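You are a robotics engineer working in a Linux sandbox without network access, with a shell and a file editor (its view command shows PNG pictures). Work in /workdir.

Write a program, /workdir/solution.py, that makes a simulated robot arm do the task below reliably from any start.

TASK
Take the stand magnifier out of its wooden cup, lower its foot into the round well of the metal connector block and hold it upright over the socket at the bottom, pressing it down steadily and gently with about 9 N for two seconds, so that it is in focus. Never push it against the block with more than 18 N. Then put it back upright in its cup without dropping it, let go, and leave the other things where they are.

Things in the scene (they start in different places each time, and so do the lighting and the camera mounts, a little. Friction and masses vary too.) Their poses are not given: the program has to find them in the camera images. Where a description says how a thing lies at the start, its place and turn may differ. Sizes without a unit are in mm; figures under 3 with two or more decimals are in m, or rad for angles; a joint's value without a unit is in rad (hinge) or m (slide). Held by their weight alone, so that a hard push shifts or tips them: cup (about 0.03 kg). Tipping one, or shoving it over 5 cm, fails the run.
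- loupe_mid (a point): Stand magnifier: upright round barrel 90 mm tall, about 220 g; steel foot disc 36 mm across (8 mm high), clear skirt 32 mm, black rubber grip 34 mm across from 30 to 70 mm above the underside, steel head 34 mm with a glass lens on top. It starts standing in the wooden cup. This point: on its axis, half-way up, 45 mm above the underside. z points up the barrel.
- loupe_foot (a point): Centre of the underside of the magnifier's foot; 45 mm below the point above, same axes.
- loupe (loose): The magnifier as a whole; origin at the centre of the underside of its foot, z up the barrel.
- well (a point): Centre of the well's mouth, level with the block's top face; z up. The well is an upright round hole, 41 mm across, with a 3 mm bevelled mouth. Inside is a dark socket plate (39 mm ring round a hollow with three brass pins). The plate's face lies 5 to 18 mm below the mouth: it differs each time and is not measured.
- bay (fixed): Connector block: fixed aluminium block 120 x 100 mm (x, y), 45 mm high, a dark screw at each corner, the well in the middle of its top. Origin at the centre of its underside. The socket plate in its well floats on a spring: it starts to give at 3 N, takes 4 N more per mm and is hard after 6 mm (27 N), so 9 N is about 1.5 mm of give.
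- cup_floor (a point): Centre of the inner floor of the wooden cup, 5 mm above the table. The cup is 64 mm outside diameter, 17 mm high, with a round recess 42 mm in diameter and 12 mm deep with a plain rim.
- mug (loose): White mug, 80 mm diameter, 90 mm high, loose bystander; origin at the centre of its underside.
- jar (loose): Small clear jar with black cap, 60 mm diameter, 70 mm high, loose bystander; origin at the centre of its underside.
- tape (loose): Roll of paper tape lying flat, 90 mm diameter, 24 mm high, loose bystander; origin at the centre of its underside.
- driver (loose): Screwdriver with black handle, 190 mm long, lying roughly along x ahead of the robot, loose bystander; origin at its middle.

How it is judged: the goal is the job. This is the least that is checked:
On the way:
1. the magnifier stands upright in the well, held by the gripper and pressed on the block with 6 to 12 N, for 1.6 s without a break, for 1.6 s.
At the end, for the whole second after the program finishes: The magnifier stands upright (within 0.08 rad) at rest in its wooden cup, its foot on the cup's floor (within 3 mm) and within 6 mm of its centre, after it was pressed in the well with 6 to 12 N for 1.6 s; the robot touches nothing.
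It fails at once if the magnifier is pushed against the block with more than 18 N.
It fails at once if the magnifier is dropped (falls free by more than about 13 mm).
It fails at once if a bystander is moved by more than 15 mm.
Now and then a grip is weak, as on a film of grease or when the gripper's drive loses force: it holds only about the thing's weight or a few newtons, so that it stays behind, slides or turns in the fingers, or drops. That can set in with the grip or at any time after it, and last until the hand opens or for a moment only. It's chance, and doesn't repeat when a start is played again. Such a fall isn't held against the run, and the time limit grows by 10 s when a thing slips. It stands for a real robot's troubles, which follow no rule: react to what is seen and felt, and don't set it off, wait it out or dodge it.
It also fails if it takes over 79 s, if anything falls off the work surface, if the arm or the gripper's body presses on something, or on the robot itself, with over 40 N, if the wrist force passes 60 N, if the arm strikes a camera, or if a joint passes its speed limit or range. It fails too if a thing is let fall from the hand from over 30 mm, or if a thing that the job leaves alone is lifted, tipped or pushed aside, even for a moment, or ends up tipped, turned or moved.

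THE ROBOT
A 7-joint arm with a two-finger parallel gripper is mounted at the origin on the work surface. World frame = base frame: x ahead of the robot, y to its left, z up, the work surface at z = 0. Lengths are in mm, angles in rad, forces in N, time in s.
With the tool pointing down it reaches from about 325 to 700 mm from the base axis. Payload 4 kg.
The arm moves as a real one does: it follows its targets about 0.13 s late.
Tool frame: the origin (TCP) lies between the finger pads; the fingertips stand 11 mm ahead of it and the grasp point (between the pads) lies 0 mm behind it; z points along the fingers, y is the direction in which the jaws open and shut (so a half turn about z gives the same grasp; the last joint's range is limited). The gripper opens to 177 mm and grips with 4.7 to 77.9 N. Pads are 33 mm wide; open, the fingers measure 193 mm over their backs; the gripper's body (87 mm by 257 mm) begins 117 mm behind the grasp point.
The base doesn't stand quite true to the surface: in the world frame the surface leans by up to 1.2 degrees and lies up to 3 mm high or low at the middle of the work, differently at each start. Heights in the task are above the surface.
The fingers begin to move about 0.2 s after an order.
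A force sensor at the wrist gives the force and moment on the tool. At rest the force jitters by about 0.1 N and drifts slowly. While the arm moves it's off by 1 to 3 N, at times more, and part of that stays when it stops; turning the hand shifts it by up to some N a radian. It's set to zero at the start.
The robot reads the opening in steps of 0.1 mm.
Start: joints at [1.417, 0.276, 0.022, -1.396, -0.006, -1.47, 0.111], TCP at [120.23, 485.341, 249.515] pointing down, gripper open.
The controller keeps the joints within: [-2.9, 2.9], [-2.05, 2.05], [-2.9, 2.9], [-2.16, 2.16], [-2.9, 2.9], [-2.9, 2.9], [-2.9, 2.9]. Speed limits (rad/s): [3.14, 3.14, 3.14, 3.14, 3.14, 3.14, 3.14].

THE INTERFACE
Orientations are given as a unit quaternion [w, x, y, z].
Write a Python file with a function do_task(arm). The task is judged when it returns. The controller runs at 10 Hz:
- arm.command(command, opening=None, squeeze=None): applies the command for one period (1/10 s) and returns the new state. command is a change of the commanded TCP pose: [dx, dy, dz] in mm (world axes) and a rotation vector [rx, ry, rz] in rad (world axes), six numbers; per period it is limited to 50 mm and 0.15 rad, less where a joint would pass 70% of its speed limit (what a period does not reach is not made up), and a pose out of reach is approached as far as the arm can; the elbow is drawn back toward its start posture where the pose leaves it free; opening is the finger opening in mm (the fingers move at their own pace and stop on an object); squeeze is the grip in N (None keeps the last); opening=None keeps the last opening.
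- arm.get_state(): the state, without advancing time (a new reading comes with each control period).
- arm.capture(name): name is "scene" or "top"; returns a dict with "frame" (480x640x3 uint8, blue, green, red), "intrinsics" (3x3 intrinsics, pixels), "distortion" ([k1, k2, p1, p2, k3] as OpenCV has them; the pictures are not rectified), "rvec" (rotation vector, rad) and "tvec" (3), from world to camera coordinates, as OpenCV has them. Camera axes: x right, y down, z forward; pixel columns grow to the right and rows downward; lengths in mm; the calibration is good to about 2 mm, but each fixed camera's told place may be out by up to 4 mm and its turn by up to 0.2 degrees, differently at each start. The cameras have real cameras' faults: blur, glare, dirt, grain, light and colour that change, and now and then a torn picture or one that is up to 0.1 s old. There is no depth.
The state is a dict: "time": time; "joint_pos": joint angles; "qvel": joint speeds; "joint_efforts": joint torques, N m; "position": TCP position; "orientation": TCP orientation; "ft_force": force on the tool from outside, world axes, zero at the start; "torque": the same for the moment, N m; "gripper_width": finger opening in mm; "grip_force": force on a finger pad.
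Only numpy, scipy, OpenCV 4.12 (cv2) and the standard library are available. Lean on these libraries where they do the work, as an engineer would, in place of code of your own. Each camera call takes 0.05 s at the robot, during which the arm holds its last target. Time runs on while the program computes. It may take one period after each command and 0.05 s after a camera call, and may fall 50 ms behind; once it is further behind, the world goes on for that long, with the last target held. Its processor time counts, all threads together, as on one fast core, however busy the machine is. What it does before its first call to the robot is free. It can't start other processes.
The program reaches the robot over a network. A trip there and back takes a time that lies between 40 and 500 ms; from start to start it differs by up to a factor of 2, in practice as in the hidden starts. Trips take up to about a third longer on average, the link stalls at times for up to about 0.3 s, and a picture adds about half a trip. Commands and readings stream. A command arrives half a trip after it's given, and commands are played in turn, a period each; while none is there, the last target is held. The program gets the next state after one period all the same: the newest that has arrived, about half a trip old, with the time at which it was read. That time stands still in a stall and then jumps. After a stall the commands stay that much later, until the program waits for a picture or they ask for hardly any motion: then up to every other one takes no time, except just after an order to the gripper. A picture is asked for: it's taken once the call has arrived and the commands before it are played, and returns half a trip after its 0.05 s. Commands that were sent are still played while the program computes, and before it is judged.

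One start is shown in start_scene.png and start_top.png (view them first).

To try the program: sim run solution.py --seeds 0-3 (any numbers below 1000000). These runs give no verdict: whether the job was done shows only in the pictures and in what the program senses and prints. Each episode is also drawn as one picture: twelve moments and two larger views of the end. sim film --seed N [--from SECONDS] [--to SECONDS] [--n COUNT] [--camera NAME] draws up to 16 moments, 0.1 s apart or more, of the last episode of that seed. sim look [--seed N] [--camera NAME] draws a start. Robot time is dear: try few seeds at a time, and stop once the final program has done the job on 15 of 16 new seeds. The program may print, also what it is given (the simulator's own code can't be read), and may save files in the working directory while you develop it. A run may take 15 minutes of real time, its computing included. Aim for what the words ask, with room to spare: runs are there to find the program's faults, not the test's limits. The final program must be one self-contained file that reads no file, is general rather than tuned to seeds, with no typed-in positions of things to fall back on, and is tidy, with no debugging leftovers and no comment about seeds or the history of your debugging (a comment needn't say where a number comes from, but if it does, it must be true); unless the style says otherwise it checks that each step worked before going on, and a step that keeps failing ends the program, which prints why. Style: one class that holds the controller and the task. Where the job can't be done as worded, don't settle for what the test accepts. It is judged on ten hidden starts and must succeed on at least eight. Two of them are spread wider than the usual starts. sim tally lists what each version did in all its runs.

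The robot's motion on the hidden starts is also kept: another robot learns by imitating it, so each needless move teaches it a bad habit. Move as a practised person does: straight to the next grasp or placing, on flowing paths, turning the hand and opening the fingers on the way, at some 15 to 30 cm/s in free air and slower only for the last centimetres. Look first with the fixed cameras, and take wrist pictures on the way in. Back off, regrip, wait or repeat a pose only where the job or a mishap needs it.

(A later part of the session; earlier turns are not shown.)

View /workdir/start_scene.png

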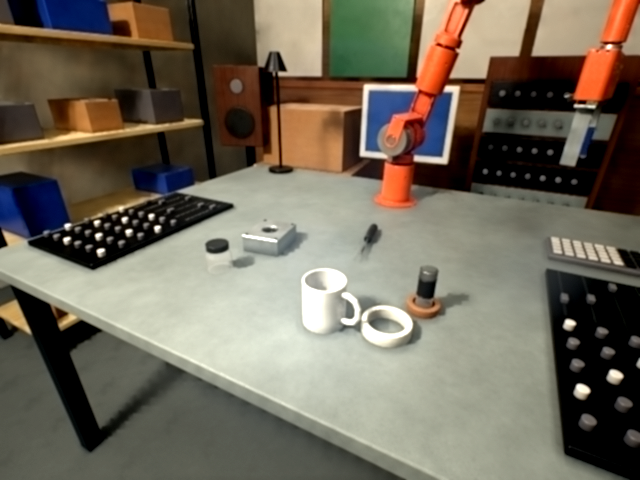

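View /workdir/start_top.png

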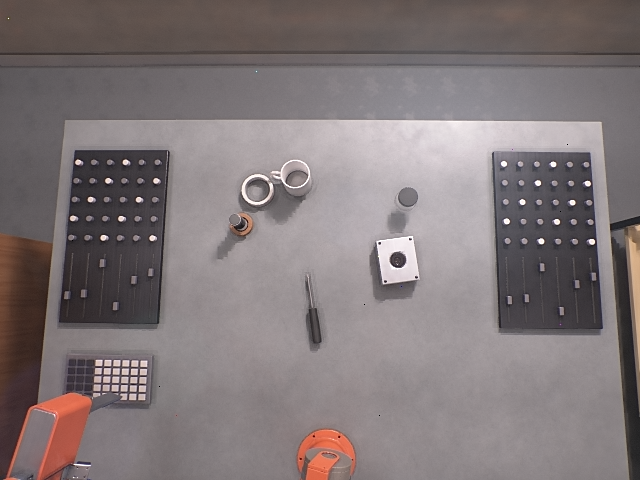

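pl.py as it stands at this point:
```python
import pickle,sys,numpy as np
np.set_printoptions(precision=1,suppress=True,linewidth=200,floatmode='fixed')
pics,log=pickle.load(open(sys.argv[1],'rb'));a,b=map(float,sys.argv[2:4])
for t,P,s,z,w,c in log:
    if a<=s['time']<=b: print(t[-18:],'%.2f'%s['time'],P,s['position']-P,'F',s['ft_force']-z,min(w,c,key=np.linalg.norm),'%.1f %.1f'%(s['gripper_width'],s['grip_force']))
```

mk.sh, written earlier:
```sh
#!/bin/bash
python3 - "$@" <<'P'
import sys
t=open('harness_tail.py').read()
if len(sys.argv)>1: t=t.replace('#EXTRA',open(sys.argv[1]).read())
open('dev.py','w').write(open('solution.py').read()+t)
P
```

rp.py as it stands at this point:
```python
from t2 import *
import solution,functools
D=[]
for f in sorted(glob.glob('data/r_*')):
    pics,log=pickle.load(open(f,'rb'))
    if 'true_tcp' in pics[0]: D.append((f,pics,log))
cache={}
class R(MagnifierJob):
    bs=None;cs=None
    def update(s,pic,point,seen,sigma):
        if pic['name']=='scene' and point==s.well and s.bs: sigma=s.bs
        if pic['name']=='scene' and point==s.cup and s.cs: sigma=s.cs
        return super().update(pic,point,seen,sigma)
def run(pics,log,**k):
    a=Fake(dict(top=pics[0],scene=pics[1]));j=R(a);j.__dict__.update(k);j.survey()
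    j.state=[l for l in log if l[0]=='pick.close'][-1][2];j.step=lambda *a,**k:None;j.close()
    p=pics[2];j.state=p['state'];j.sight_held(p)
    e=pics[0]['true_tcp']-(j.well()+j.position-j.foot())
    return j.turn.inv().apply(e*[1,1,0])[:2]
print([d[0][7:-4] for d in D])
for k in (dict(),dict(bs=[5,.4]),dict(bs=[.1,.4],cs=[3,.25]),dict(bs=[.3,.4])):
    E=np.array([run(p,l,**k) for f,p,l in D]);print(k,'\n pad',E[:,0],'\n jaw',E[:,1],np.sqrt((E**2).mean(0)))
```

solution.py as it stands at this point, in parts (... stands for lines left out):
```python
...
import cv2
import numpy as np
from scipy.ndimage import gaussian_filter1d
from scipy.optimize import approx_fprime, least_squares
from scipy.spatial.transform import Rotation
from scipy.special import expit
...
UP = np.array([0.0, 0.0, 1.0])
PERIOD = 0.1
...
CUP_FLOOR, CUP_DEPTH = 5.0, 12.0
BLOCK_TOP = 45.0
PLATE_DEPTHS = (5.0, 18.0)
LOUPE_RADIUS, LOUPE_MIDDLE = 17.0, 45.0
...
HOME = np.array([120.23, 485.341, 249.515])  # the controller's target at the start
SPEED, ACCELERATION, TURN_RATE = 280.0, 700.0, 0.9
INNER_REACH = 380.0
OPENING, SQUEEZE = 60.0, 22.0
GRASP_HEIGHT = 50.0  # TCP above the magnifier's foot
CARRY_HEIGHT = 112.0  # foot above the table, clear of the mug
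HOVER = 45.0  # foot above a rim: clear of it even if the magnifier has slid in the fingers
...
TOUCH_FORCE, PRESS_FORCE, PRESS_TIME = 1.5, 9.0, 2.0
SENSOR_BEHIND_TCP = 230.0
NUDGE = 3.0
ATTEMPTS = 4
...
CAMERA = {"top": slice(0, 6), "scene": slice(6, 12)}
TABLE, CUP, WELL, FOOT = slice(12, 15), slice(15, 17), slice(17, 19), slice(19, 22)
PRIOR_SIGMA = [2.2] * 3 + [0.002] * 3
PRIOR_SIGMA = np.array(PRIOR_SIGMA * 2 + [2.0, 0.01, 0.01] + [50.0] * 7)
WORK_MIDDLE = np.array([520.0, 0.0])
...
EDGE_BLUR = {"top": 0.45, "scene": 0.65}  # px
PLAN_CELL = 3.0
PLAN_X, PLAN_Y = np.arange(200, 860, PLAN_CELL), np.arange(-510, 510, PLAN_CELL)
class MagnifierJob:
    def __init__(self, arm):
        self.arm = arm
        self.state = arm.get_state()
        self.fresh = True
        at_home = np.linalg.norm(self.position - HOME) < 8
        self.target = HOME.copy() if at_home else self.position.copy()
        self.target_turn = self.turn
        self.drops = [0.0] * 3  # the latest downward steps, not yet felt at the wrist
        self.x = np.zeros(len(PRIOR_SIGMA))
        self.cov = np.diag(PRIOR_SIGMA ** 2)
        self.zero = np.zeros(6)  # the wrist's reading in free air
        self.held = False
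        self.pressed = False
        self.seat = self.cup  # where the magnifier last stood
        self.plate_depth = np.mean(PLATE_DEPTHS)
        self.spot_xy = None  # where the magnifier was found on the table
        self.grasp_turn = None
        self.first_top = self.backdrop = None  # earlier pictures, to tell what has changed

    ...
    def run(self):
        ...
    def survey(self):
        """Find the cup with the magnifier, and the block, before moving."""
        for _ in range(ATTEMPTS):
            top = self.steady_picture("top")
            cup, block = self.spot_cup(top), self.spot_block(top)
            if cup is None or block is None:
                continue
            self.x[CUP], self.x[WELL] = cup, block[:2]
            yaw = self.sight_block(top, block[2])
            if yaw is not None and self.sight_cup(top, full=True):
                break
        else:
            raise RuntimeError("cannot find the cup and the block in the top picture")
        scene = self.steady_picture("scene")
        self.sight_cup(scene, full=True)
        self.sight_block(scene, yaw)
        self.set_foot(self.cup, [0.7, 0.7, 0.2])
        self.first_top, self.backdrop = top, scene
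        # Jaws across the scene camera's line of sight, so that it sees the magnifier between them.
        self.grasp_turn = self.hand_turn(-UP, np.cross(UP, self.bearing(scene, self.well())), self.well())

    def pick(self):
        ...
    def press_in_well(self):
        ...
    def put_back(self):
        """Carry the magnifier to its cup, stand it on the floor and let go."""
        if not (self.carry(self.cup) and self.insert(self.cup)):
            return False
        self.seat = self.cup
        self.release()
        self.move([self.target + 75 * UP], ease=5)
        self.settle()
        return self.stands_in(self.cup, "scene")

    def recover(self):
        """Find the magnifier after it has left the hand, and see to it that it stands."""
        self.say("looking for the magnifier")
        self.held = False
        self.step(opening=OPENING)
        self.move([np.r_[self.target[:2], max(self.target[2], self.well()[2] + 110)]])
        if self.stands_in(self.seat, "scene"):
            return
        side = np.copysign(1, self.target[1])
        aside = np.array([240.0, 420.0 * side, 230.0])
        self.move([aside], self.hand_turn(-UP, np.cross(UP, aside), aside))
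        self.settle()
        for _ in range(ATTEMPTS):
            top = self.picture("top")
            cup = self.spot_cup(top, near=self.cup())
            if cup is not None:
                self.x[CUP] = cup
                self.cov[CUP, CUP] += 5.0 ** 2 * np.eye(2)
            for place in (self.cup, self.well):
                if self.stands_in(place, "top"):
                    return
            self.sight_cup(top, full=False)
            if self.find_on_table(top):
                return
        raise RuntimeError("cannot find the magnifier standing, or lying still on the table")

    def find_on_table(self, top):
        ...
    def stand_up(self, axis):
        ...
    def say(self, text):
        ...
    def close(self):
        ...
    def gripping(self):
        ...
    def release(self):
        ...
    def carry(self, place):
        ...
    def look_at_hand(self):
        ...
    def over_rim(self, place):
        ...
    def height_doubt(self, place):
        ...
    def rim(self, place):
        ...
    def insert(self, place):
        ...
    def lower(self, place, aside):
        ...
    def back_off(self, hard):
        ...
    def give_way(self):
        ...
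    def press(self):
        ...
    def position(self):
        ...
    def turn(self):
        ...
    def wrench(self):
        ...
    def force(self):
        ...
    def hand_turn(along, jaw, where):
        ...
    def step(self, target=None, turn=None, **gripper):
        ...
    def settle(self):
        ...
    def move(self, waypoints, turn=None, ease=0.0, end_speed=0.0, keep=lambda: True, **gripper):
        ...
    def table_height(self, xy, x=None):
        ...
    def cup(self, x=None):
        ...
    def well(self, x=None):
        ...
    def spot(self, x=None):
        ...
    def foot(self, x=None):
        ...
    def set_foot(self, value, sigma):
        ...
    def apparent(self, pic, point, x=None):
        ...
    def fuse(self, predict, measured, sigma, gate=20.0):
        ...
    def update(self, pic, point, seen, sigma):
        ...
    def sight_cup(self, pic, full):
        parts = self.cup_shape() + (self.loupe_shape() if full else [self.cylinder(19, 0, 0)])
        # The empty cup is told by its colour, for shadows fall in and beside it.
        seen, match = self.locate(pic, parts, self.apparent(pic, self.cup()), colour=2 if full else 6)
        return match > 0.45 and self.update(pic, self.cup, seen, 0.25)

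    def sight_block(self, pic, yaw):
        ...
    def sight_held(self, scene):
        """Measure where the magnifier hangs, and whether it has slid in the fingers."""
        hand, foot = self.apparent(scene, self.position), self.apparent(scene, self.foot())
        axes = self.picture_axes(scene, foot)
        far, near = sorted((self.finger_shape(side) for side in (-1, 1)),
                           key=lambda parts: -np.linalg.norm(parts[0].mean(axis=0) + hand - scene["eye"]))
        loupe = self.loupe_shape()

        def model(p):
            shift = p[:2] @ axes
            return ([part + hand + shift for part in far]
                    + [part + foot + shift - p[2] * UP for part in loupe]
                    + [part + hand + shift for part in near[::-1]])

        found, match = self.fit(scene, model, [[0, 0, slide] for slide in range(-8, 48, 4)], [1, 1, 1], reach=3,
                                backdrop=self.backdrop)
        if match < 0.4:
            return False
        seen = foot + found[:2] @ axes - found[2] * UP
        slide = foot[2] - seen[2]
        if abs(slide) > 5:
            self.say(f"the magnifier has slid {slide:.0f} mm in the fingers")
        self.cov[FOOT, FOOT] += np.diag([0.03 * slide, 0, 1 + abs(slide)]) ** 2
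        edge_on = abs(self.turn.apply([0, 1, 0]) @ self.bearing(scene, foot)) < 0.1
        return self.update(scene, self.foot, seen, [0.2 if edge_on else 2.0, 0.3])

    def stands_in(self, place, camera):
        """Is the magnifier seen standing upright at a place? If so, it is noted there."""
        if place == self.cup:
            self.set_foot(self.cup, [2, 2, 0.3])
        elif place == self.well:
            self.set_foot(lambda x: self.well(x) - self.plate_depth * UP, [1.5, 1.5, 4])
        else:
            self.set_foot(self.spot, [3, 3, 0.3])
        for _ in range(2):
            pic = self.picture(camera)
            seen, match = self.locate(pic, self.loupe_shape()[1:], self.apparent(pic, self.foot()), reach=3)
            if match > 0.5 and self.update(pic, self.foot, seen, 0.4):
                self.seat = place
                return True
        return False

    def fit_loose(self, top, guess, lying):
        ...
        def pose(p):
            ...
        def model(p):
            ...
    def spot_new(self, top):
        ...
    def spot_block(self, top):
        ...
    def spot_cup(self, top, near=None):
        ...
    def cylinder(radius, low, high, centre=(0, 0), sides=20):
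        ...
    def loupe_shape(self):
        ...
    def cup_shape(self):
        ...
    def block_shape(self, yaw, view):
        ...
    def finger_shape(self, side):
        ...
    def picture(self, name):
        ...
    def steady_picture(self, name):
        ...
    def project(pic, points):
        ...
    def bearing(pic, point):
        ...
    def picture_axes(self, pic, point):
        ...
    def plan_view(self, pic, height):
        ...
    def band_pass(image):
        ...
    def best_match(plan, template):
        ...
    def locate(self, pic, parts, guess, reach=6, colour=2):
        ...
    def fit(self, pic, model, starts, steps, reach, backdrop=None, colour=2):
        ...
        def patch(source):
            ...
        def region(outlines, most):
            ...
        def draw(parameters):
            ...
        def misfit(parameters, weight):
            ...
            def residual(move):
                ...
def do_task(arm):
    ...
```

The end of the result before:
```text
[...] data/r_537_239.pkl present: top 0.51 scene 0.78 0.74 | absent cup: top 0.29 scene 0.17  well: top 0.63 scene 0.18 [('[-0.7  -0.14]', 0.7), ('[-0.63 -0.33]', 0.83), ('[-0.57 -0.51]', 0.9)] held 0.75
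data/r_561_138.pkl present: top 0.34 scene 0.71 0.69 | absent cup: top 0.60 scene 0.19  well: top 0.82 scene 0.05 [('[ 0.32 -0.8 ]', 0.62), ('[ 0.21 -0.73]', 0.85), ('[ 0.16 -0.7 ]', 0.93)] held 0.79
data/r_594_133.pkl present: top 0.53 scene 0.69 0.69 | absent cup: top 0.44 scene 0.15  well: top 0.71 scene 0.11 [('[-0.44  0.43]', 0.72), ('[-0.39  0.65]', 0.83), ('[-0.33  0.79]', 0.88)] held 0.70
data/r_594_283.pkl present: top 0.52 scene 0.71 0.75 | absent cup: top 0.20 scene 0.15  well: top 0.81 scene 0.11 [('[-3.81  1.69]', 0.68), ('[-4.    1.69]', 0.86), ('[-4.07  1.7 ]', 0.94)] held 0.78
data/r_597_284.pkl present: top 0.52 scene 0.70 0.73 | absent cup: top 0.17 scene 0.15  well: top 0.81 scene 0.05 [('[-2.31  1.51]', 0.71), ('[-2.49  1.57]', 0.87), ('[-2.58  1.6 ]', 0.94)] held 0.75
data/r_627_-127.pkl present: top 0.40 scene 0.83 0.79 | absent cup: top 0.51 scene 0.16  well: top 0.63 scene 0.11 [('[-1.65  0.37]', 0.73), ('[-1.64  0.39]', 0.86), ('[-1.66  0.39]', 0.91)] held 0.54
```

```bash
cd /workdir; python3 - <<'E'
s=open('solution.py').read()
def sub(a,b):
    global s
    assert a in s,a
    s=s.replace(a,b)
sub('''        return self.stands_in(self.cup, "scene")''','''        return self.stands_in(self.cup) or not self.cup_in_view''')
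sub('self.stands_in(self.seat, "scene")','self.stands_in(self.seat)')
sub('''            for place in (self.cup, self.well):
                if self.stands_in(place, "top"):
                    return
            self.sight_cup(top, full=False)
            if self.find_on_table(top):
                return
''','''                self.sight_cup(top, full=False)
            if self.stands_in(self.cup) or self.stands_in(self.well) or self.find_on_table(top):
                return
''')
sub("def stands_in(self, place, camera):","def stands_in(self, place):")
sub("pic = self.picture(camera)",'pic = self.picture("scene")')
sub("if match > 0.5 and self.update(pic, self.foot","if match > 0.4 and self.update(pic, self.foot")
sub("        self.sight_cup(scene, full=True)\n","        self.cup_in_view = self.sight_cup(scene, full=True)\n")
sub("        self.grasp_turn = None\n","        self.grasp_turn = None\n        self.cup_in_view = False  # of the scene camera\n")
sub("colour=2 if full else 6","colour=2 if full else 10")
sub("        if match < 0.4:\n            return False\n        seen = foot","        if match < 0.35:\n            return False\n        seen = foot")
open('solution.py','w').write(s)
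s=open('rp.py').read()
s=s[:s.index("for k in (dict()")]+'''
class R2(R):
    col=2;lean=False
    def sight_cup(s,pic,full):
        if pic['name']!='top': return super().sight_cup(pic,full)
        g=s.apparent(pic,s.cup());C=s.cup_shape()+s.loupe_shape()
        if s.lean: p,m=s.fit(pic,lambda p:[q+g+[p[0],p[1],0]+q[:,2:]/90*[p[2],p[3],0] for q in C],[[0,0,0,0]],[1,1,1,1],6,colour=s.col)
        else: p,m=s.fit(pic,lambda p:[q+g+[p[0],p[1],0] for q in C],[[0,0]],[1,1],6,colour=s.col)
        return s.update(pic,s.cup,g+[p[0],p[1],0],.25)
R=R2
for k in (dict(),dict(col=6),dict(lean=True),dict(lean=True,col=6)):
    E=np.array([run(p,l,**k) for f,p,l in D]);E[4,0]-=2.2;print(k,'\\n pad',E[:,0],'\\n jaw',E[:,1],np.sqrt((E**2).mean(0)))
'''
open('rp.py','w').write(s)
E
OMP_NUM_THREADS=1 python3 rp.py
cat > drop.py <<'E'
class Drop(Rec):
    dropped=False
    def step(s,*a,**k):
        if s.held and not s.dropped and abs(s.target[1])<DY and s.target[2]>140:
            s.dropped=True;k['opening']=37.;print('   FORCED DROP');super().step(*a,**k);s.n=0;return
        if s.dropped and s.held and getattr(s,'n',9)<4:
            s.n+=1
            if s.n==4:k['opening']=0.
        super().step(*a,**k)
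DY=100
Job=Drop
E
./mk.sh drop.py; sim run dev.py --seeds 20
```

```text
['460_-223', '474_-324', '478_-273', '537_239', '561_138', '594_133', '594_283']
{} 
 pad [-0.76 -0.03 -1.01 -0.05 -0.25  0.84  0.3 ] 
 jaw [-0.99  0.31 -0.28  0.08 -0.72 -0.76  1.95] [0.59 0.93]
{'col': 6} 
 pad [-0.79  0.14 -0.99 -0.32 -0.78  0.78  0.19] 
 jaw [-1.02  0.05 -0.37  0.23 -0.58 -0.61  1.85] [0.65 0.87]
{'lean': True} 
 pad [-0.42 -0.48 -0.45 -0.1  -0.01  0.62 -0.42] 
 jaw [-1.02  0.08 -0.27  0.25 -0.26 -1.28  1.88] [0.41 0.96]
{'lean': True, 'col': 6} 
 pad [-0.65 -0.15 -0.71 -0.41 -0.78  0.49 -0.52] 
 jaw [-1.03 -0.16 -0.52  0.43 -0.03 -0.89  1.9 ] [0.57 0.92]
seed 20: ran (56.68 s, 1.24 s of it while the program computed)
  peaks (forces smoothed over 0.04 s; joint_speed as a share of its limit): {'wrist_N': 7.19, 'joint_speed': 0.42}
  printed:
       fit 0.4 top [1.14 0.29 0.02] 0.84
       fit 0.4 top [-0.53  1.65] 0.77
       fit 1.0 scene [ 1.81 -5.15] 0.69
       fit 1.0 scene [1.31 3.17] 0.74
       FORCED DROP
      7.4 s: looking for the magnifier
       fit 7.8 scene [-1.87  3.14] 0.13
       fit 8.0 scene [-1.9   3.09] 0.13
       fit 11.6 top [1.1  1.62] 0.95
       fit 11.7 scene [-3.84  4.58] 0.13
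       fit 11.9 scene [-3.84  4.45] 0.13
       fit 12.0 scene [-3.16 -6.29] 0.18
       fit 12.2 scene [-3.15 -6.23] 0.18
       fit 12.2 top [-5.46  3.3 ] 0.45
       fit 12.2 top [-2.54 -4.78  1.08] 0.63
       fit 12.2 top [ 7.45 14.06] 0.54
       fit 12.2 top [4.6  0.8  5.26] 0.35
       fit 12.2 top [-1.93 -4.5 ] 0.25
       fit 12.2 top [-17.22  -0.66   3.68] 0.32
       fit 12.9 top [0.03 0.06 1.07] 0.63
     12.9 s: it lies on the table
       touch 29.2 spot True [  0.16   0.22 -13.21] [-0.3   0.01  2.36] doubt 7.2
       fit 37.5 scene [-1.58  7.55  6.65] 0.73
       touch 42.4 well True [ -0.17   0.17 -19.15] [-0.12  0.65  4.27] doubt 4.2
       fit 43.8 top [-0.   -0.03] 0.91
     44.7 s: pressed with 8.8 N for 2.0 s
       fit 48.4 scene [-2.29  5.02 25.06] 0.63
     48.4 s: the magnifier has slid 20 mm in the fingers
       touch 53.5 cup True [  0.07   0.07 -11.2 ] [-0.04  0.31 -0.28] doubt 5.0
       fit 55.3 scene [0.93 1.44] 0.50
     55.3 s: the magnifier is back in its cup
    data/r_545_236.pkl [545.58 236.91   2.04] [ 438.15 -192.17   47.01]
seed 20 drawn, picture: /workdir/pics/film_16_20.png
1 run
```

View /workdir/pics/film_16_20.png

```bash
cd /workdir; python3 pl.py data/r_545_236.pkl 15 33 | awk 'NR%2==0'; python3 pl.py data/r_545_236.pkl 44.5 54| awk 'NR%2==0'; sim film --seed 20 --from 15 --to 33 --n 16
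```

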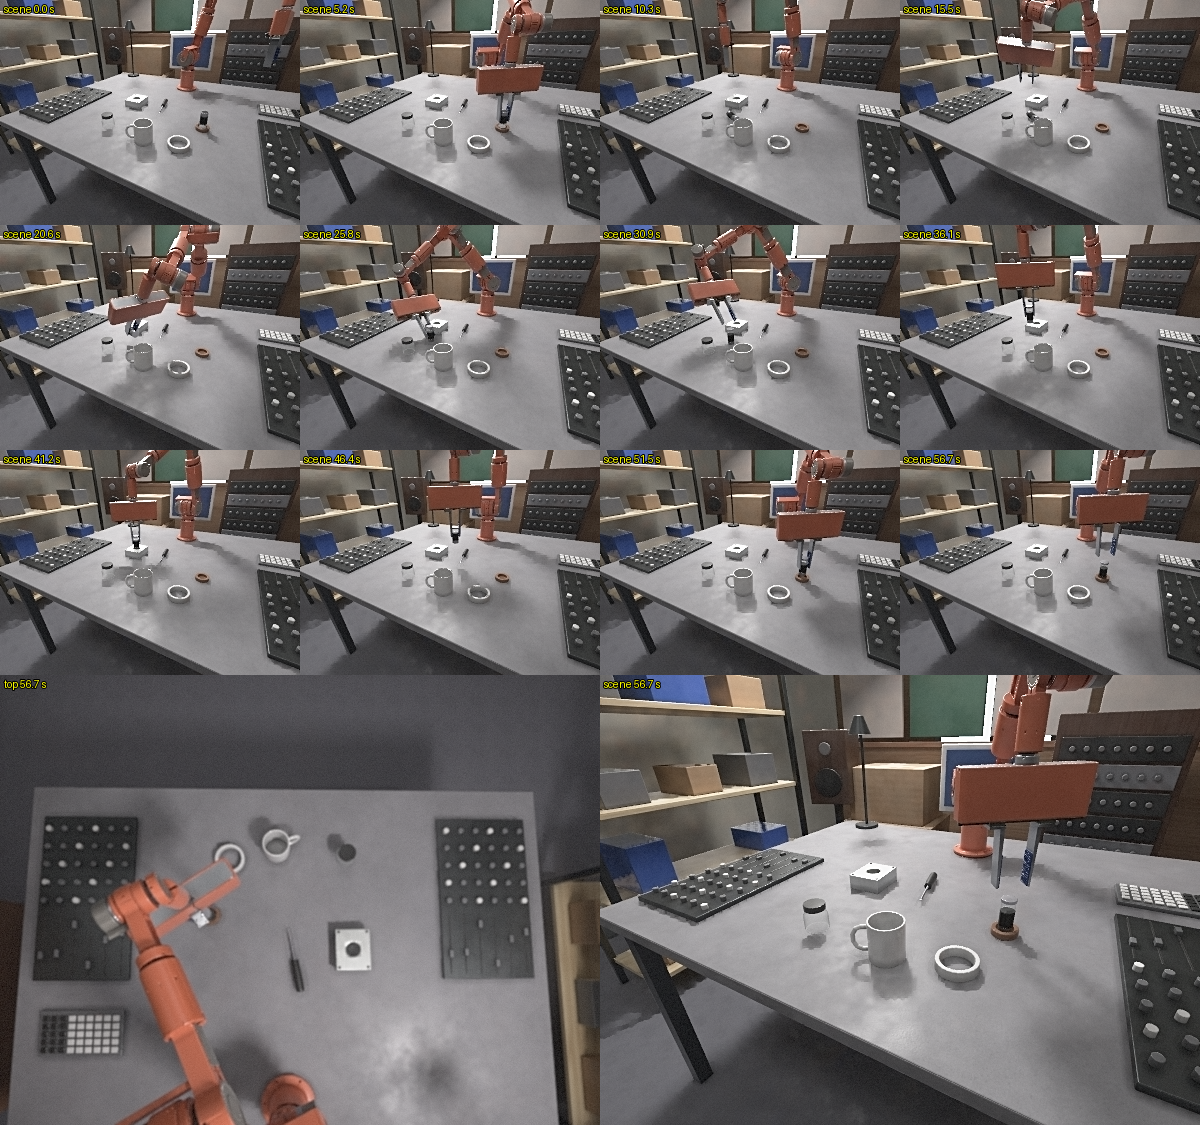

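```text
move.step 15.11 [ 477.2 -226.1  181.2] [-24.4 -20.2   4.8] F [ 1.5 -1.4 -2.3] [148.6  33.2 -29.2] 60.0 0.0
move.step 15.30 [ 501.0 -206.6  176.3] [-25.4 -21.0   4.9] F [ 3.0  0.4 -2.1] [148.6  33.2 -29.2] 60.0 0.0
move.step 15.51 [ 524.9 -187.1  171.4] [-24.4 -20.1   4.7] F [ 2.0  1.3 -0.7] [148.6  33.2 -29.2] 60.0 0.0
move.step 15.71 [ 548.8 -167.6  166.5] [-24.4 -19.9   4.6] F [ 2.0 -0.5 -3.2] [148.6  33.2 -29.2] 60.0 0.0
move.step 15.91 [ 572.6 -148.1  161.5] [-24.3 -19.8   4.6] F [ 1.6  1.7 -1.2] [148.6  33.2 -29.2] 60.0 0.0
move.step 16.11 [ 596.1 -128.9  154.3] [-23.9 -19.4   6.9] F [ 0.5  1.3 -2.3] [148.6  33.2 -29.2] 60.0 0.0
move.step 16.31 [ 609.9 -117.6  130.7] [-14.6 -11.6  22.2] F [0.2 0.7 0.2] [148.6  33.2 -29.2] 60.0 0.0
move.step 16.51 [ 611.2 -116.6   99.5] [-2.4  1.9 31.1] F [ 0.5  2.4 -1.0] [148.6  33.2 -29.2] 60.0 0.0
move.step 16.70 [ 611.2 -116.5   70.7] [ 0.9 -0.5 32.1] F [ 0.9  1.0 -1.8] [148.6  33.2 -29.2] 60.0 0.0
move.step 16.90 [ 611.2 -116.5   55.6] [ 0.1 -1.3 18.2] F [ 0.7  0.3 -1.9] [148.6  33.2 -29.2] 60.0 0.0
settle.step 17.11 [ 611.2 -116.5   53.7] [-0.0 -0.4  3.5] F [ 1.0  0.5 -1.7] [148.6  33.2 -29.2] 60.0 0.0
settle.step 17.30 [ 611.2 -116.5   53.7] [-0.5 -0.2  0.1] F [ 0.6  0.3 -1.1] [148.6  33.2 -29.2] 60.0 0.0
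settle.step 17.51 [ 611.2 -116.5   53.7] [-1.0 -0.1 -0.4] F [ 0.5  0.4 -1.2] [148.6  33.2 -29.2] 60.0 0.0
move.step 17.70 [ 611.2 -116.5   47.4] [-0.3 -0.1  5.7] F [ 0.4  0.3 -0.1] [148.6  33.2 -29.2] 60.0 0.0
move.step 17.90 [ 611.2 -116.5   40.1] [0.1 0.0 7.8] F [ 0.4  0.1 -0.5] [148.6  33.2 -29.2] 60.0 0.0
move.step 18.11 [ 611.2 -116.5   32.7] [1.0 0.2 8.1] F [ 0.1 -0.3  0.1] [148.6  33.2 -29.2] 60.0 0.0
move.step 18.31 [ 611.2 -116.5   25.3] [0.8 0.2 7.9] F [ 0.5 -0.4  0.2] [148.6  33.2 -29.2] 60.0 0.0
settle.step 18.51 [ 611.2 -116.5   23.7] [0.2 0.1 2.4] F [-0.0 -0.2 -0.2] [148.6  33.2 -29.2] 60.0 0.0
settle.step 18.71 [ 611.2 -116.5   23.7] [-0.3 -0.1  0.0] F [0.5 0.1 0.2] [148.6  33.2 -29.2] 60.0 0.0
close.step 18.91 [ 611.2 -116.5   23.7] [-1.1 -0.2 -0.5] F [ 0.6  0.6 -0.2] [148.6  33.2 -29.2] 60.0 0.0
close.step 19.11 [ 611.2 -116.5   23.7] [-0.7 -0.1 -0.3] F [ 0.5  0.1 -0.3] [148.6  33.2 -29.2] 44.6 0.0
close.step 19.31 [ 611.2 -116.5   23.7] [-0.4 -0.1 -0.2] F [ 0.4  0.0 -1.1] [148.6  33.2 -29.2] 33.4 22.0
move.step 19.51 [ 611.2 -116.5   31.7] [-0.1  0.3 -8.1] F [ 0.1  0.4 -1.9] [148.6  33.7 -29.1] 33.4 22.0
move.step 19.71 [ 611.2 -116.5   56.6] [ -0.7   0.3 -28.3] F [ 0.3  0.3 -4.4] [148.1  33.7 -24.3] 33.4 22.0
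move.step 19.91 [ 611.2 -116.5   71.8] [  0.2  -0.2 -18.3] F [ 0.4 -0.1 -0.6] [149.0  33.2   0.9] 33.4 22.0
move.step 20.11 [ 611.1 -116.8   74.2] [ 0.4  0.2 -4.1] F [ 0.0 -0.1 -1.6] [149.1  33.4  17.4] 33.4 22.0
move.step 20.31 [ 610.5 -117.8   76.4] [ 0.5  1.6 -2.2] F [ 0.1  0.6 -2.4] [148.5  33.8  21.3] 33.4 22.0
move.step 20.51 [ 610.0 -118.8   78.6] [ 1.6  5.1 -2.0] F [ 0.8  1.7 -2.4] [149.5  36.4  21.6] 33.4 22.0
move.step 20.71 [ 609.4 -119.8   80.9] [ 0.6  0.2 -1.0] F [ 0.4 -0.4 -2.5] [148.2  31.5  20.4] 33.4 22.0
move.step 20.91 [ 608.8 -120.9   83.1] [ 0.2 -1.2 -1.0] F [-1.3 -0.3 -1.8] [148.1  30.9  16.4] 33.4 22.0
move.step 21.10 [ 608.2 -122.0   85.3] [ 0.1 -1.0 -1.2] F [ 1.1 -0.3  0.1] [149.0  33.1  11.4] 33.4 22.0
move.step 21.31 [ 607.6 -123.1   87.4] [-0.4 -1.1 -1.2] F [0.1 0.3 0.9] [150.7  36.8   5.8] 33.4 22.0
move.step 21.51 [ 606.8 -124.5   89.4] [-1.0 -1.8 -1.2] F [ 0.6  0.6 -1.0] [152.7  40.9   1.3] 33.4 22.0
move.step 21.71 [ 606.0 -126.0   88.6] [-2.5 -1.4  1.0] F [ 0.2 -0.1 -0.3] [154.1  47.0  -2.2] 33.4 22.0
move.step 21.91 [ 605.8 -126.3   86.1] [-3.7 -8.7  4.8] F [-2.4 -2.9  1.8] [156.8  46.1  -4.0] 33.4 22.0
move.step 22.11 [ 605.8 -126.4   83.6] [-2.0 -9.9  4.5] F [-0.2 -0.8  1.6] [162.4  51.3  -8.5] 33.4 22.0
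move.step 22.31 [ 605.7 -126.5   81.1] [ -2.1 -10.2   3.6] F [ 0.3 -1.0  0.2] [165.2  56.2 -12.3] 33.4 22.0
move.step 22.51 [ 605.7 -126.5   78.5] [ -2.0 -10.0   3.1] F [-1.4 -2.7  1.6] [167.2  59.9 -15.2] 33.4 22.0
move.step 22.70 [ 605.7 -126.5   76.1] [-0.7 -3.9  3.0] F [-0.2 -1.7  0.5] [169.2  67.7 -17.6] 33.4 22.0
settle.step 22.90 [ 605.7 -126.5   75.5] [-0.4 -1.2  1.2] F [-0.5 -1.8  0.8] [169.6  70.9 -20.0] 33.4 22.0
move.step 23.11 [ 605.7 -126.6   72.7] [-0.2 -0.3  3.2] F [ 0.2 -0.3 -0.5] [169.8  71.8 -20.8] 33.4 22.0
move.step 23.31 [ 605.6 -126.7   60.1] [ 0.1  1.0 12.5] F [ 0.1  0.0 -0.0] [170.1  73.0 -24.1] 33.4 22.0
lower.step 23.51 [ 605.6 -126.7   57.7] [-0.3  0.3  3.4] F [-0.3 -0.0 -0.4] [169.5  72.3 -35.5] 33.4 22.0
lower.step 23.58 [ 605.6 -126.7   57.6] [-0.3  0.3  1.2] F [-0.1 -0.1 -0.2] [169.6  72.3 -37.7] 33.4 22.0
lower.step 23.91 [ 605.6 -126.7   57.1] [-0.0  0.1  0.6] F [ 0.1  0.1 -0.5] [169.8  72.1 -38.9] 33.4 22.0
lower.step 24.11 [ 605.6 -126.7   56.4] [-0.0  0.1  1.2] F [-0.0 -0.1  0.0] [169.8  72.0 -39.0] 33.4 22.0
lower.step 24.30 [ 605.6 -126.7   56.0] [-0.2  0.2  0.9] F [ 0.3  0.1 -0.2] [169.6  72.2 -39.8] 33.4 22.0
lower.step 24.50 [ 605.6 -126.7   55.2] [-0.2  0.1  1.1] F [-0.3  0.2  0.3] [169.7  72.1 -40.3] 33.4 22.0
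lower.step 24.71 [ 605.6 -126.7   54.8] [-0.2  0.2  0.9] F [-0.1 -0.3  0.0] [169.7  72.1 -40.9] 33.4 22.0
lower.step 24.91 [ 605.6 -126.7   54.1] [-0.2  0.2  0.8] F [ 0.0  0.2 -0.0] [169.7  72.1 -41.8] 33.4 22.0
lower.step 25.11 [ 605.6 -126.7   53.3] [-0.2  0.1  0.9] F [ 0.1  0.1 -0.1] [169.7  72.1 -42.5] 33.4 22.0
lower.step 25.31 [ 605.6 -126.7   52.6] [-0.1  0.1  0.9] F [ 0.1  0.1 -0.1] [169.7  72.1 -43.2] 33.4 22.0
lower.step 25.51 [ 605.6 -126.7   51.8] [-0.1  0.1  0.9] F [ 0.0 -0.0  0.6] [169.8  72.0 -43.9] 33.4 22.0
lower.step 25.71 [ 605.6 -126.7   51.1] [-0.0  0.0  0.9] F [-0.0  0.0  0.1] [169.9  72.0 -44.6] 33.4 22.0
lower.step 25.91 [ 605.6 -126.7   50.4] [ 0.0 -0.0  0.9] F [ 0.1 -0.2  0.2] [169.9  71.9 -45.3] 33.4 22.0
lower.step 26.11 [ 605.6 -126.7   49.7] [ 0.1 -0.1  0.9] F [-0.2 -0.1  0.0] [170.0  71.9 -46.0] 33.4 22.0
lower.step 26.31 [ 605.6 -126.7   49.1] [ 0.1 -0.1  0.9] F [ 0.2 -0.0  0.3] [170.0  71.8 -46.6] 33.4 22.0
lower.step 26.50 [ 605.6 -126.7   48.4] [ 0.2 -0.2  1.0] F [ 0.5  0.2 -0.2] [170.1  71.8 -47.2] 33.4 22.0
lower.step 26.71 [ 605.6 -126.7   47.8] [ 0.2 -0.2  0.9] F [0.1 0.3 0.4] [170.1  71.7 -47.9] 33.4 22.0
lower.step 26.91 [ 605.6 -126.7   47.2] [ 0.3 -0.3  1.0] F [-0.1  0.2  0.4] [170.2  71.7 -48.4] 33.4 22.0
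lower.step 27.11 [ 605.6 -126.7   46.8] [ 0.3 -0.2  0.8] F [ 0.1  0.2 -0.0] [170.2  71.7 -49.1] 33.4 22.0
lower.step 27.31 [ 605.6 -126.7   45.9] [ 0.1 -0.0  1.0] F [-0.2 -0.2 -0.0] [169.9  71.9 -49.7] 33.4 22.0
lower.step 27.51 [ 605.6 -126.7   45.3] [ 0.0 -0.0  0.8] F [-0.1  0.3  0.0] [169.9  71.9 -50.5] 33.4 22.0
lower.step 27.71 [ 605.6 -126.7   44.6] [ 0.0 -0.0  0.9] F [ 0.4  0.5 -0.1] [169.9  71.9 -51.1] 33.4 22.0
lower.step 27.91 [ 605.6 -126.7   43.9] [-0.0  0.0  0.9] F [ 0.0  0.7 -0.4] [169.9  72.0 -51.9] 33.4 22.0
lower.step 28.10 [ 605.6 -126.7   43.2] [ 0.0 -0.0  0.9] F [ 0.4 -0.3 -0.1] [169.9  71.9 -52.5] 33.4 22.0
lower.step 28.31 [ 605.6 -126.7   41.1] [0.0 0.0 2.2] F [0.6 0.4 0.0] [169.9  72.0 -53.3] 33.4 22.0
lower.step 28.51 [ 605.6 -126.7   40.1] [-0.0  0.0  1.6] F [-0.1  0.2  0.1] [169.9  72.0 -54.9] 33.4 22.0
lower.step 28.71 [ 605.6 -126.7   38.5] [ 0.0 -0.0  2.0] F [0.3 0.1 0.3] [169.9  72.0 -56.2] 33.4 22.0
lower.step 28.91 [ 605.6 -126.7   37.0] [-0.0  0.0  1.8] F [-0.1  0.1 -0.5] [169.9  72.0 -57.8] 33.4 22.0
lower.step 29.11 [ 605.6 -126.7   35.7] [ 0.0 -0.0  1.8] F [-0.3  0.4  0.0] [169.9  71.9 -59.2] 33.4 22.0
release.step 29.31 [ 605.6 -126.7   37.2] [ 0.4  0.3 -0.1] F [-1.4 -0.4  5.3] [170.3  72.4 -59.5] 33.4 22.0
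release.step 29.38 [ 605.6 -126.7   37.2] [ 0.6  0.5 -0.2] F [-1.9 -0.6  7.9] [170.3  72.4 -59.5] 33.4 22.0
move.step 29.71 [ 605.6 -126.7   39.9] [ 0.4  0.5 -3.4] F [-0.1 -0.6  0.9] [170.3  72.4 -46.2] 56.0 0.0
move.step 29.91 [ 605.6 -126.7   55.8] [  0.1   0.4 -19.6] F [-0.5 -0.5  1.3] [170.3  72.4 -46.2] 59.9 0.0
move.step 30.11 [ 605.6 -126.7   92.8] [ -1.4   1.2 -48.5] F [-0.2  0.7  0.8] [170.3  72.4 -46.2] 60.0 0.0
move.step 30.13 [ 605.6 -126.7  121.2] [ -1.5   1.3 -74.5] F [0.1 0.6 0.8] [170.3  72.4 -46.2] 60.0 0.0
move.step 30.51 [ 605.6 -126.7  135.4] [ -0.4   0.3 -35.9] F [-0.3 -0.4  1.4] [170.3  72.4 -46.2] 60.0 0.0
move.step 30.71 [ 605.7 -126.5  137.5] [  0.0  -0.2 -13.6] F [-0.7  0.0  1.7] [170.3  72.4 -46.2] 60.0 0.0
move.step 30.91 [ 606.1 -125.9  138.4] [-0.4 -0.7 -3.1] F [-0.4 -0.9  1.0] [170.3  72.4 -46.2] 60.0 0.0
move.step 31.11 [ 606.4 -125.2  139.4] [-1.4 -1.2 -1.8] F [-1.4 -0.2  0.6] [170.3  72.4 -46.2] 60.0 0.0
move.step 31.31 [ 606.8 -124.6  140.4] [-0.1 -2.3 -1.1] F [ 0.4 -0.3  1.6] [170.3  72.4 -46.2] 60.0 0.0
move.step 31.51 [ 607.2 -123.9  141.4] [-0.2 -1.8 -1.1] F [-0.3 -0.3  2.5] [170.3  72.4 -46.2] 60.0 0.0
move.step 31.71 [ 607.6 -123.3  142.4] [-2.8  0.1 -3.1] F [0.7 1.3 1.1] [170.3  72.4 -46.2] 60.0 0.0
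move.step 31.91 [ 608.0 -122.6  143.5] [-2.9  0.9 -2.1] F [ 0.2  0.7 -0.4] [170.3  72.4 -46.2] 60.0 0.0
move.step 32.11 [ 608.4 -122.0  144.5] [-0.1  8.4  1.1] F [1.6 2.4 0.8] [170.3  72.4 -46.2] 60.0 0.0
move.step 32.31 [ 608.7 -121.4  145.4] [-0.1  7.6  1.1] F [2.1 1.1 0.2] [170.3  72.4 -46.2] 60.0 0.0
settle.step 32.50 [ 608.8 -121.2  145.7] [0.6 7.4 1.6] F [1.5 2.1 1.1] [170.3  72.4 -46.2] 60.0 0.0
settle.step 32.70 [ 608.8 -121.2  145.7] [1.0 1.7 1.0] F [1.0 1.6 0.4] [170.3  72.4 -46.2] 60.0 0.0
settle.step 32.91 [ 608.8 -121.2  145.7] [ 0.0 -0.6  0.4] F [1.4 1.2 0.1] [170.3  72.4 -46.2] 60.0 0.0
press.step 44.62 [ 437.9 -192.2   75.2] [-0.0  0.0  1.0] F [-0.6  1.0  8.9] [ -0.2   0.1 -20.4] 34.5 22.0
move.step 44.82 [ 437.9 -192.2   77.9] [-0.0  0.0 -1.7] F [-0.5  1.2  8.7] [ -0.2   0.1 -20.4] 34.5 22.0
move.step 45.02 [ 437.9 -192.2   85.7] [-0.1  0.1 -9.4] F [-0.1  0.6  7.8] [ -0.3   0.2 -20.3] 34.5 22.0
move.step 45.22 [ 437.9 -192.2   98.4] [ -1.8   0.8 -16.3] F [ 1.0 -0.2 -0.2] [ -2.2   1.0 -14.5] 34.5 22.0
move.step 45.42 [ 438.1 -191.6  133.4] [ -1.1   0.2 -34.5] F [ 0.6  0.2 -0.9] [-1.2  1.1  2.3] 34.5 22.0
move.step 45.62 [ 441.1 -179.8  159.7] [ -3.3 -11.5 -27.7] F [-0.4 -0.9 -0.7] [-0.4  1.0 35.5] 34.5 22.0
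move.step 45.82 [ 451.1 -139.8  164.3] [-10.0 -38.8  -6.9] F [ 0.2 -1.1 -0.1] [ 3.0 13.7 60.8] 34.5 22.0
move.step 46.02 [464.4 -87.0 163.5] [-11.4 -53.8   1.5] F [ 1.7 -1.9  0.9] [15.0 51.6 68.4] 34.5 22.0
move.step 46.22 [477.7 -34.1 162.7] [-11.5 -55.4   2.4] F [-0.4  1.1 -1.6] [ 28.3 102.8  68.5] 34.5 22.0
move.step 46.42 [490.9  18.8 161.9] [-14.1 -55.4   2.7] F [-1.0  2.2 -0.5] [ 38.8 155.7  68.0] 34.5 22.0
move.step 46.62 [504.2  71.6 161.0] [-14.2 -55.6   3.0] F [ 1.0  0.5 -0.1] [ 52.0 208.4  67.4] 34.5 22.0
move.step 46.82 [517.5 124.5 160.2] [-14.2 -55.8   3.1] F [ 0.4 -1.6 -1.4] [ -42.2 -167.9  111.9] 34.5 22.0
move.step 47.02 [530.4 176.0 159.4] [-13.8 -54.5   3.2] F [ 1.0 -1.0  1.3] [ -28.9 -115.2  111.1] 34.5 22.0
move.step 47.22 [540.3 215.4 156.8] [-10.6 -42.7   4.9] F [-0.1 -0.1  0.5] [-15.8 -63.9 110.3] 34.5 22.0
move.step 47.42 [545.1 234.6 137.5] [ -5.5 -21.6  20.8] F [-0.1 -0.1  0.6] [ -5.8 -23.7 106.9] 34.5 22.0
move.step 47.61 [545.6 236.6 115.7] [-2.1 -1.8 24.9] F [-0.2  0.9  0.5] [-2.1 -1.8 89.2] 34.5 22.0
move.step 47.82 [545.7 236.7 108.4] [ 0.5 -0.1  9.9] F [-0.1  1.1 -0.0] [ 0.6 -0.0 66.9] 34.5 22.0
settle.step 48.02 [545.7 236.7 108.4] [ 0.8 -2.1  1.3] F [-0.6 -0.1 -0.6] [ 0.8 -2.2 58.3] 34.5 22.0
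settle.step 48.22 [545.7 236.7 108.4] [ 0.2 -0.6  0.2] F [-0.2 -0.6 -0.0] [ 0.2 -0.7 57.2] 34.5 22.0
move.step 48.71 [545.8 236.9  96.8] [-0.2 -0.3 10.6] F [ 0.2  0.0 -0.2] [-0.2 -0.3 36.6] 34.5 22.0
move.step 48.91 [545.8 236.9  87.8] [ 1.1  0.7 10.2] F [0.3 1.2 0.3] [ 1.4  0.8 27.2] 34.5 22.0
lower.step 49.11 [545.8 236.9  87.8] [0.2 0.2 1.0] F [ 0.1  0.3 -0.6] [ 0.3  0.2 18.0] 34.5 22.0
lower.step 49.31 [545.8 236.9  86.4] [0.2 0.1 1.5] F [ 0.1  0.1 -0.0] [ 0.3  0.2 17.0] 34.5 22.0
lower.step 49.51 [545.8 236.9  85.5] [0.0 0.0 1.1] F [ 0.1 -0.1 -0.2] [ 0.1  0.1 15.7] 34.5 22.0
lower.step 49.71 [545.8 236.9  84.4] [0.0 0.0 1.2] F [0.3 0.1 0.1] [ 0.1  0.1 14.7] 34.5 22.0
lower.step 49.90 [545.8 236.9  83.1] [0.0 0.0 1.3] F [-0.1  0.1  0.1] [ 0.1  0.1 13.6] 34.5 22.0
lower.step 50.11 [545.8 236.9  82.0] [-0.0  0.0  1.2] F [ 0.2  0.2 -0.3] [ 0.1  0.1 12.3] 34.5 22.0
lower.step 50.31 [545.8 236.9  80.8] [0.0 0.0 1.2] F [-0.0  0.2 -0.4] [ 0.1  0.1 11.2] 34.5 22.0
lower.step 50.51 [545.8 236.9  79.7] [0.0 0.0 1.2] F [-0.1 -0.1  0.1] [ 0.1  0.1 10.0] 34.5 22.0
lower.step 50.71 [545.8 236.9  77.3] [0.0 0.0 2.3] F [-0.2 -0.2  0.1] [0.1 0.1 8.7] 34.5 22.0
lower.step 50.90 [545.8 236.9  75.6] [-0.0  0.0  1.9] F [ 0.0 -0.1  0.2] [0.0 0.1 6.7] 34.5 22.0
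lower.step 51.10 [545.8 236.9  73.6] [0.0 0.0 2.1] F [0.3 0.1 0.4] [0.1 0.1 4.9] 34.5 22.0
lower.step 51.31 [545.8 236.9  71.6] [-0.0 -0.0  2.1] F [0.2 0.2 0.4] [0.1 0.1 2.8] 34.5 22.0
lower.step 51.51 [545.8 236.9  69.7] [-0.0  0.0  2.0] F [-0.1  0.2 -0.1] [0.1 0.1 0.9] 34.5 22.0
lower.step 51.71 [545.8 236.9  69.0] [-0.1 -0.0  1.0] F [-0.3 -0.3 -0.1] [ 0.0  0.0 -0.9] 34.5 22.0
lower.step 51.91 [545.8 236.9  67.9] [0.0 0.0 1.2] F [ 0.1 -0.4 -0.1] [ 0.1  0.1 -1.8] 34.5 22.0
lower.step 52.11 [545.8 236.9  66.6] [0.0 0.0 1.3] F [-0.3  0.2  0.3] [ 0.1  0.1 -3.0] 34.5 22.0
lower.step 52.31 [545.8 236.9  65.5] [-0.0  0.0  1.2] F [-0.2 -0.5 -0.3] [ 0.0  0.1 -4.2] 34.5 22.0
lower.step 52.51 [545.8 236.9  64.3] [-0.0  0.0  1.2] F [ 0.0 -0.1  0.3] [ 0.1  0.1 -5.4] 34.5 22.0
lower.step 52.71 [545.8 236.9  63.1] [-0.0  0.0  1.2] F [-0.1  0.1 -0.2] [ 0.1  0.1 -6.5] 34.5 22.0
lower.step 52.91 [545.8 236.9  61.9] [-0.0  0.0  1.2] F [ 0.0  0.0 -0.1] [ 0.1  0.1 -7.7] 34.5 22.0
lower.step 53.11 [545.8 236.9  60.8] [-0.0 -0.0  1.2] F [0.1 0.3 0.1] [ 0.1  0.1 -8.9] 34.5 22.0
lower.step 53.30 [545.8 236.9  59.6] [-0.0  0.0  1.2] F [ 0.3  0.1 -0.2] [  0.1   0.1 -10.0] 34.5 22.0
lower.step 53.51 [545.8 236.9  58.4] [0.0 0.0 1.2] F [-0.0  0.3 -0.3] [  0.1   0.1 -11.2] 34.5 22.0
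release.step 53.70 [545.8 236.9  59.7] [-0.1 -0.0 -0.9] F [-0.2 -0.0 -0.5] [  0.1   0.1 -11.8] 34.5 22.0
release.step 53.91 [545.8 236.9  59.7] [-0.1 -0.1 -0.8] F [0.4 0.1 1.2] [  0.1   0.1 -11.8] 49.8 0.0
picture: /workdir/pics/part_0_20.png
```

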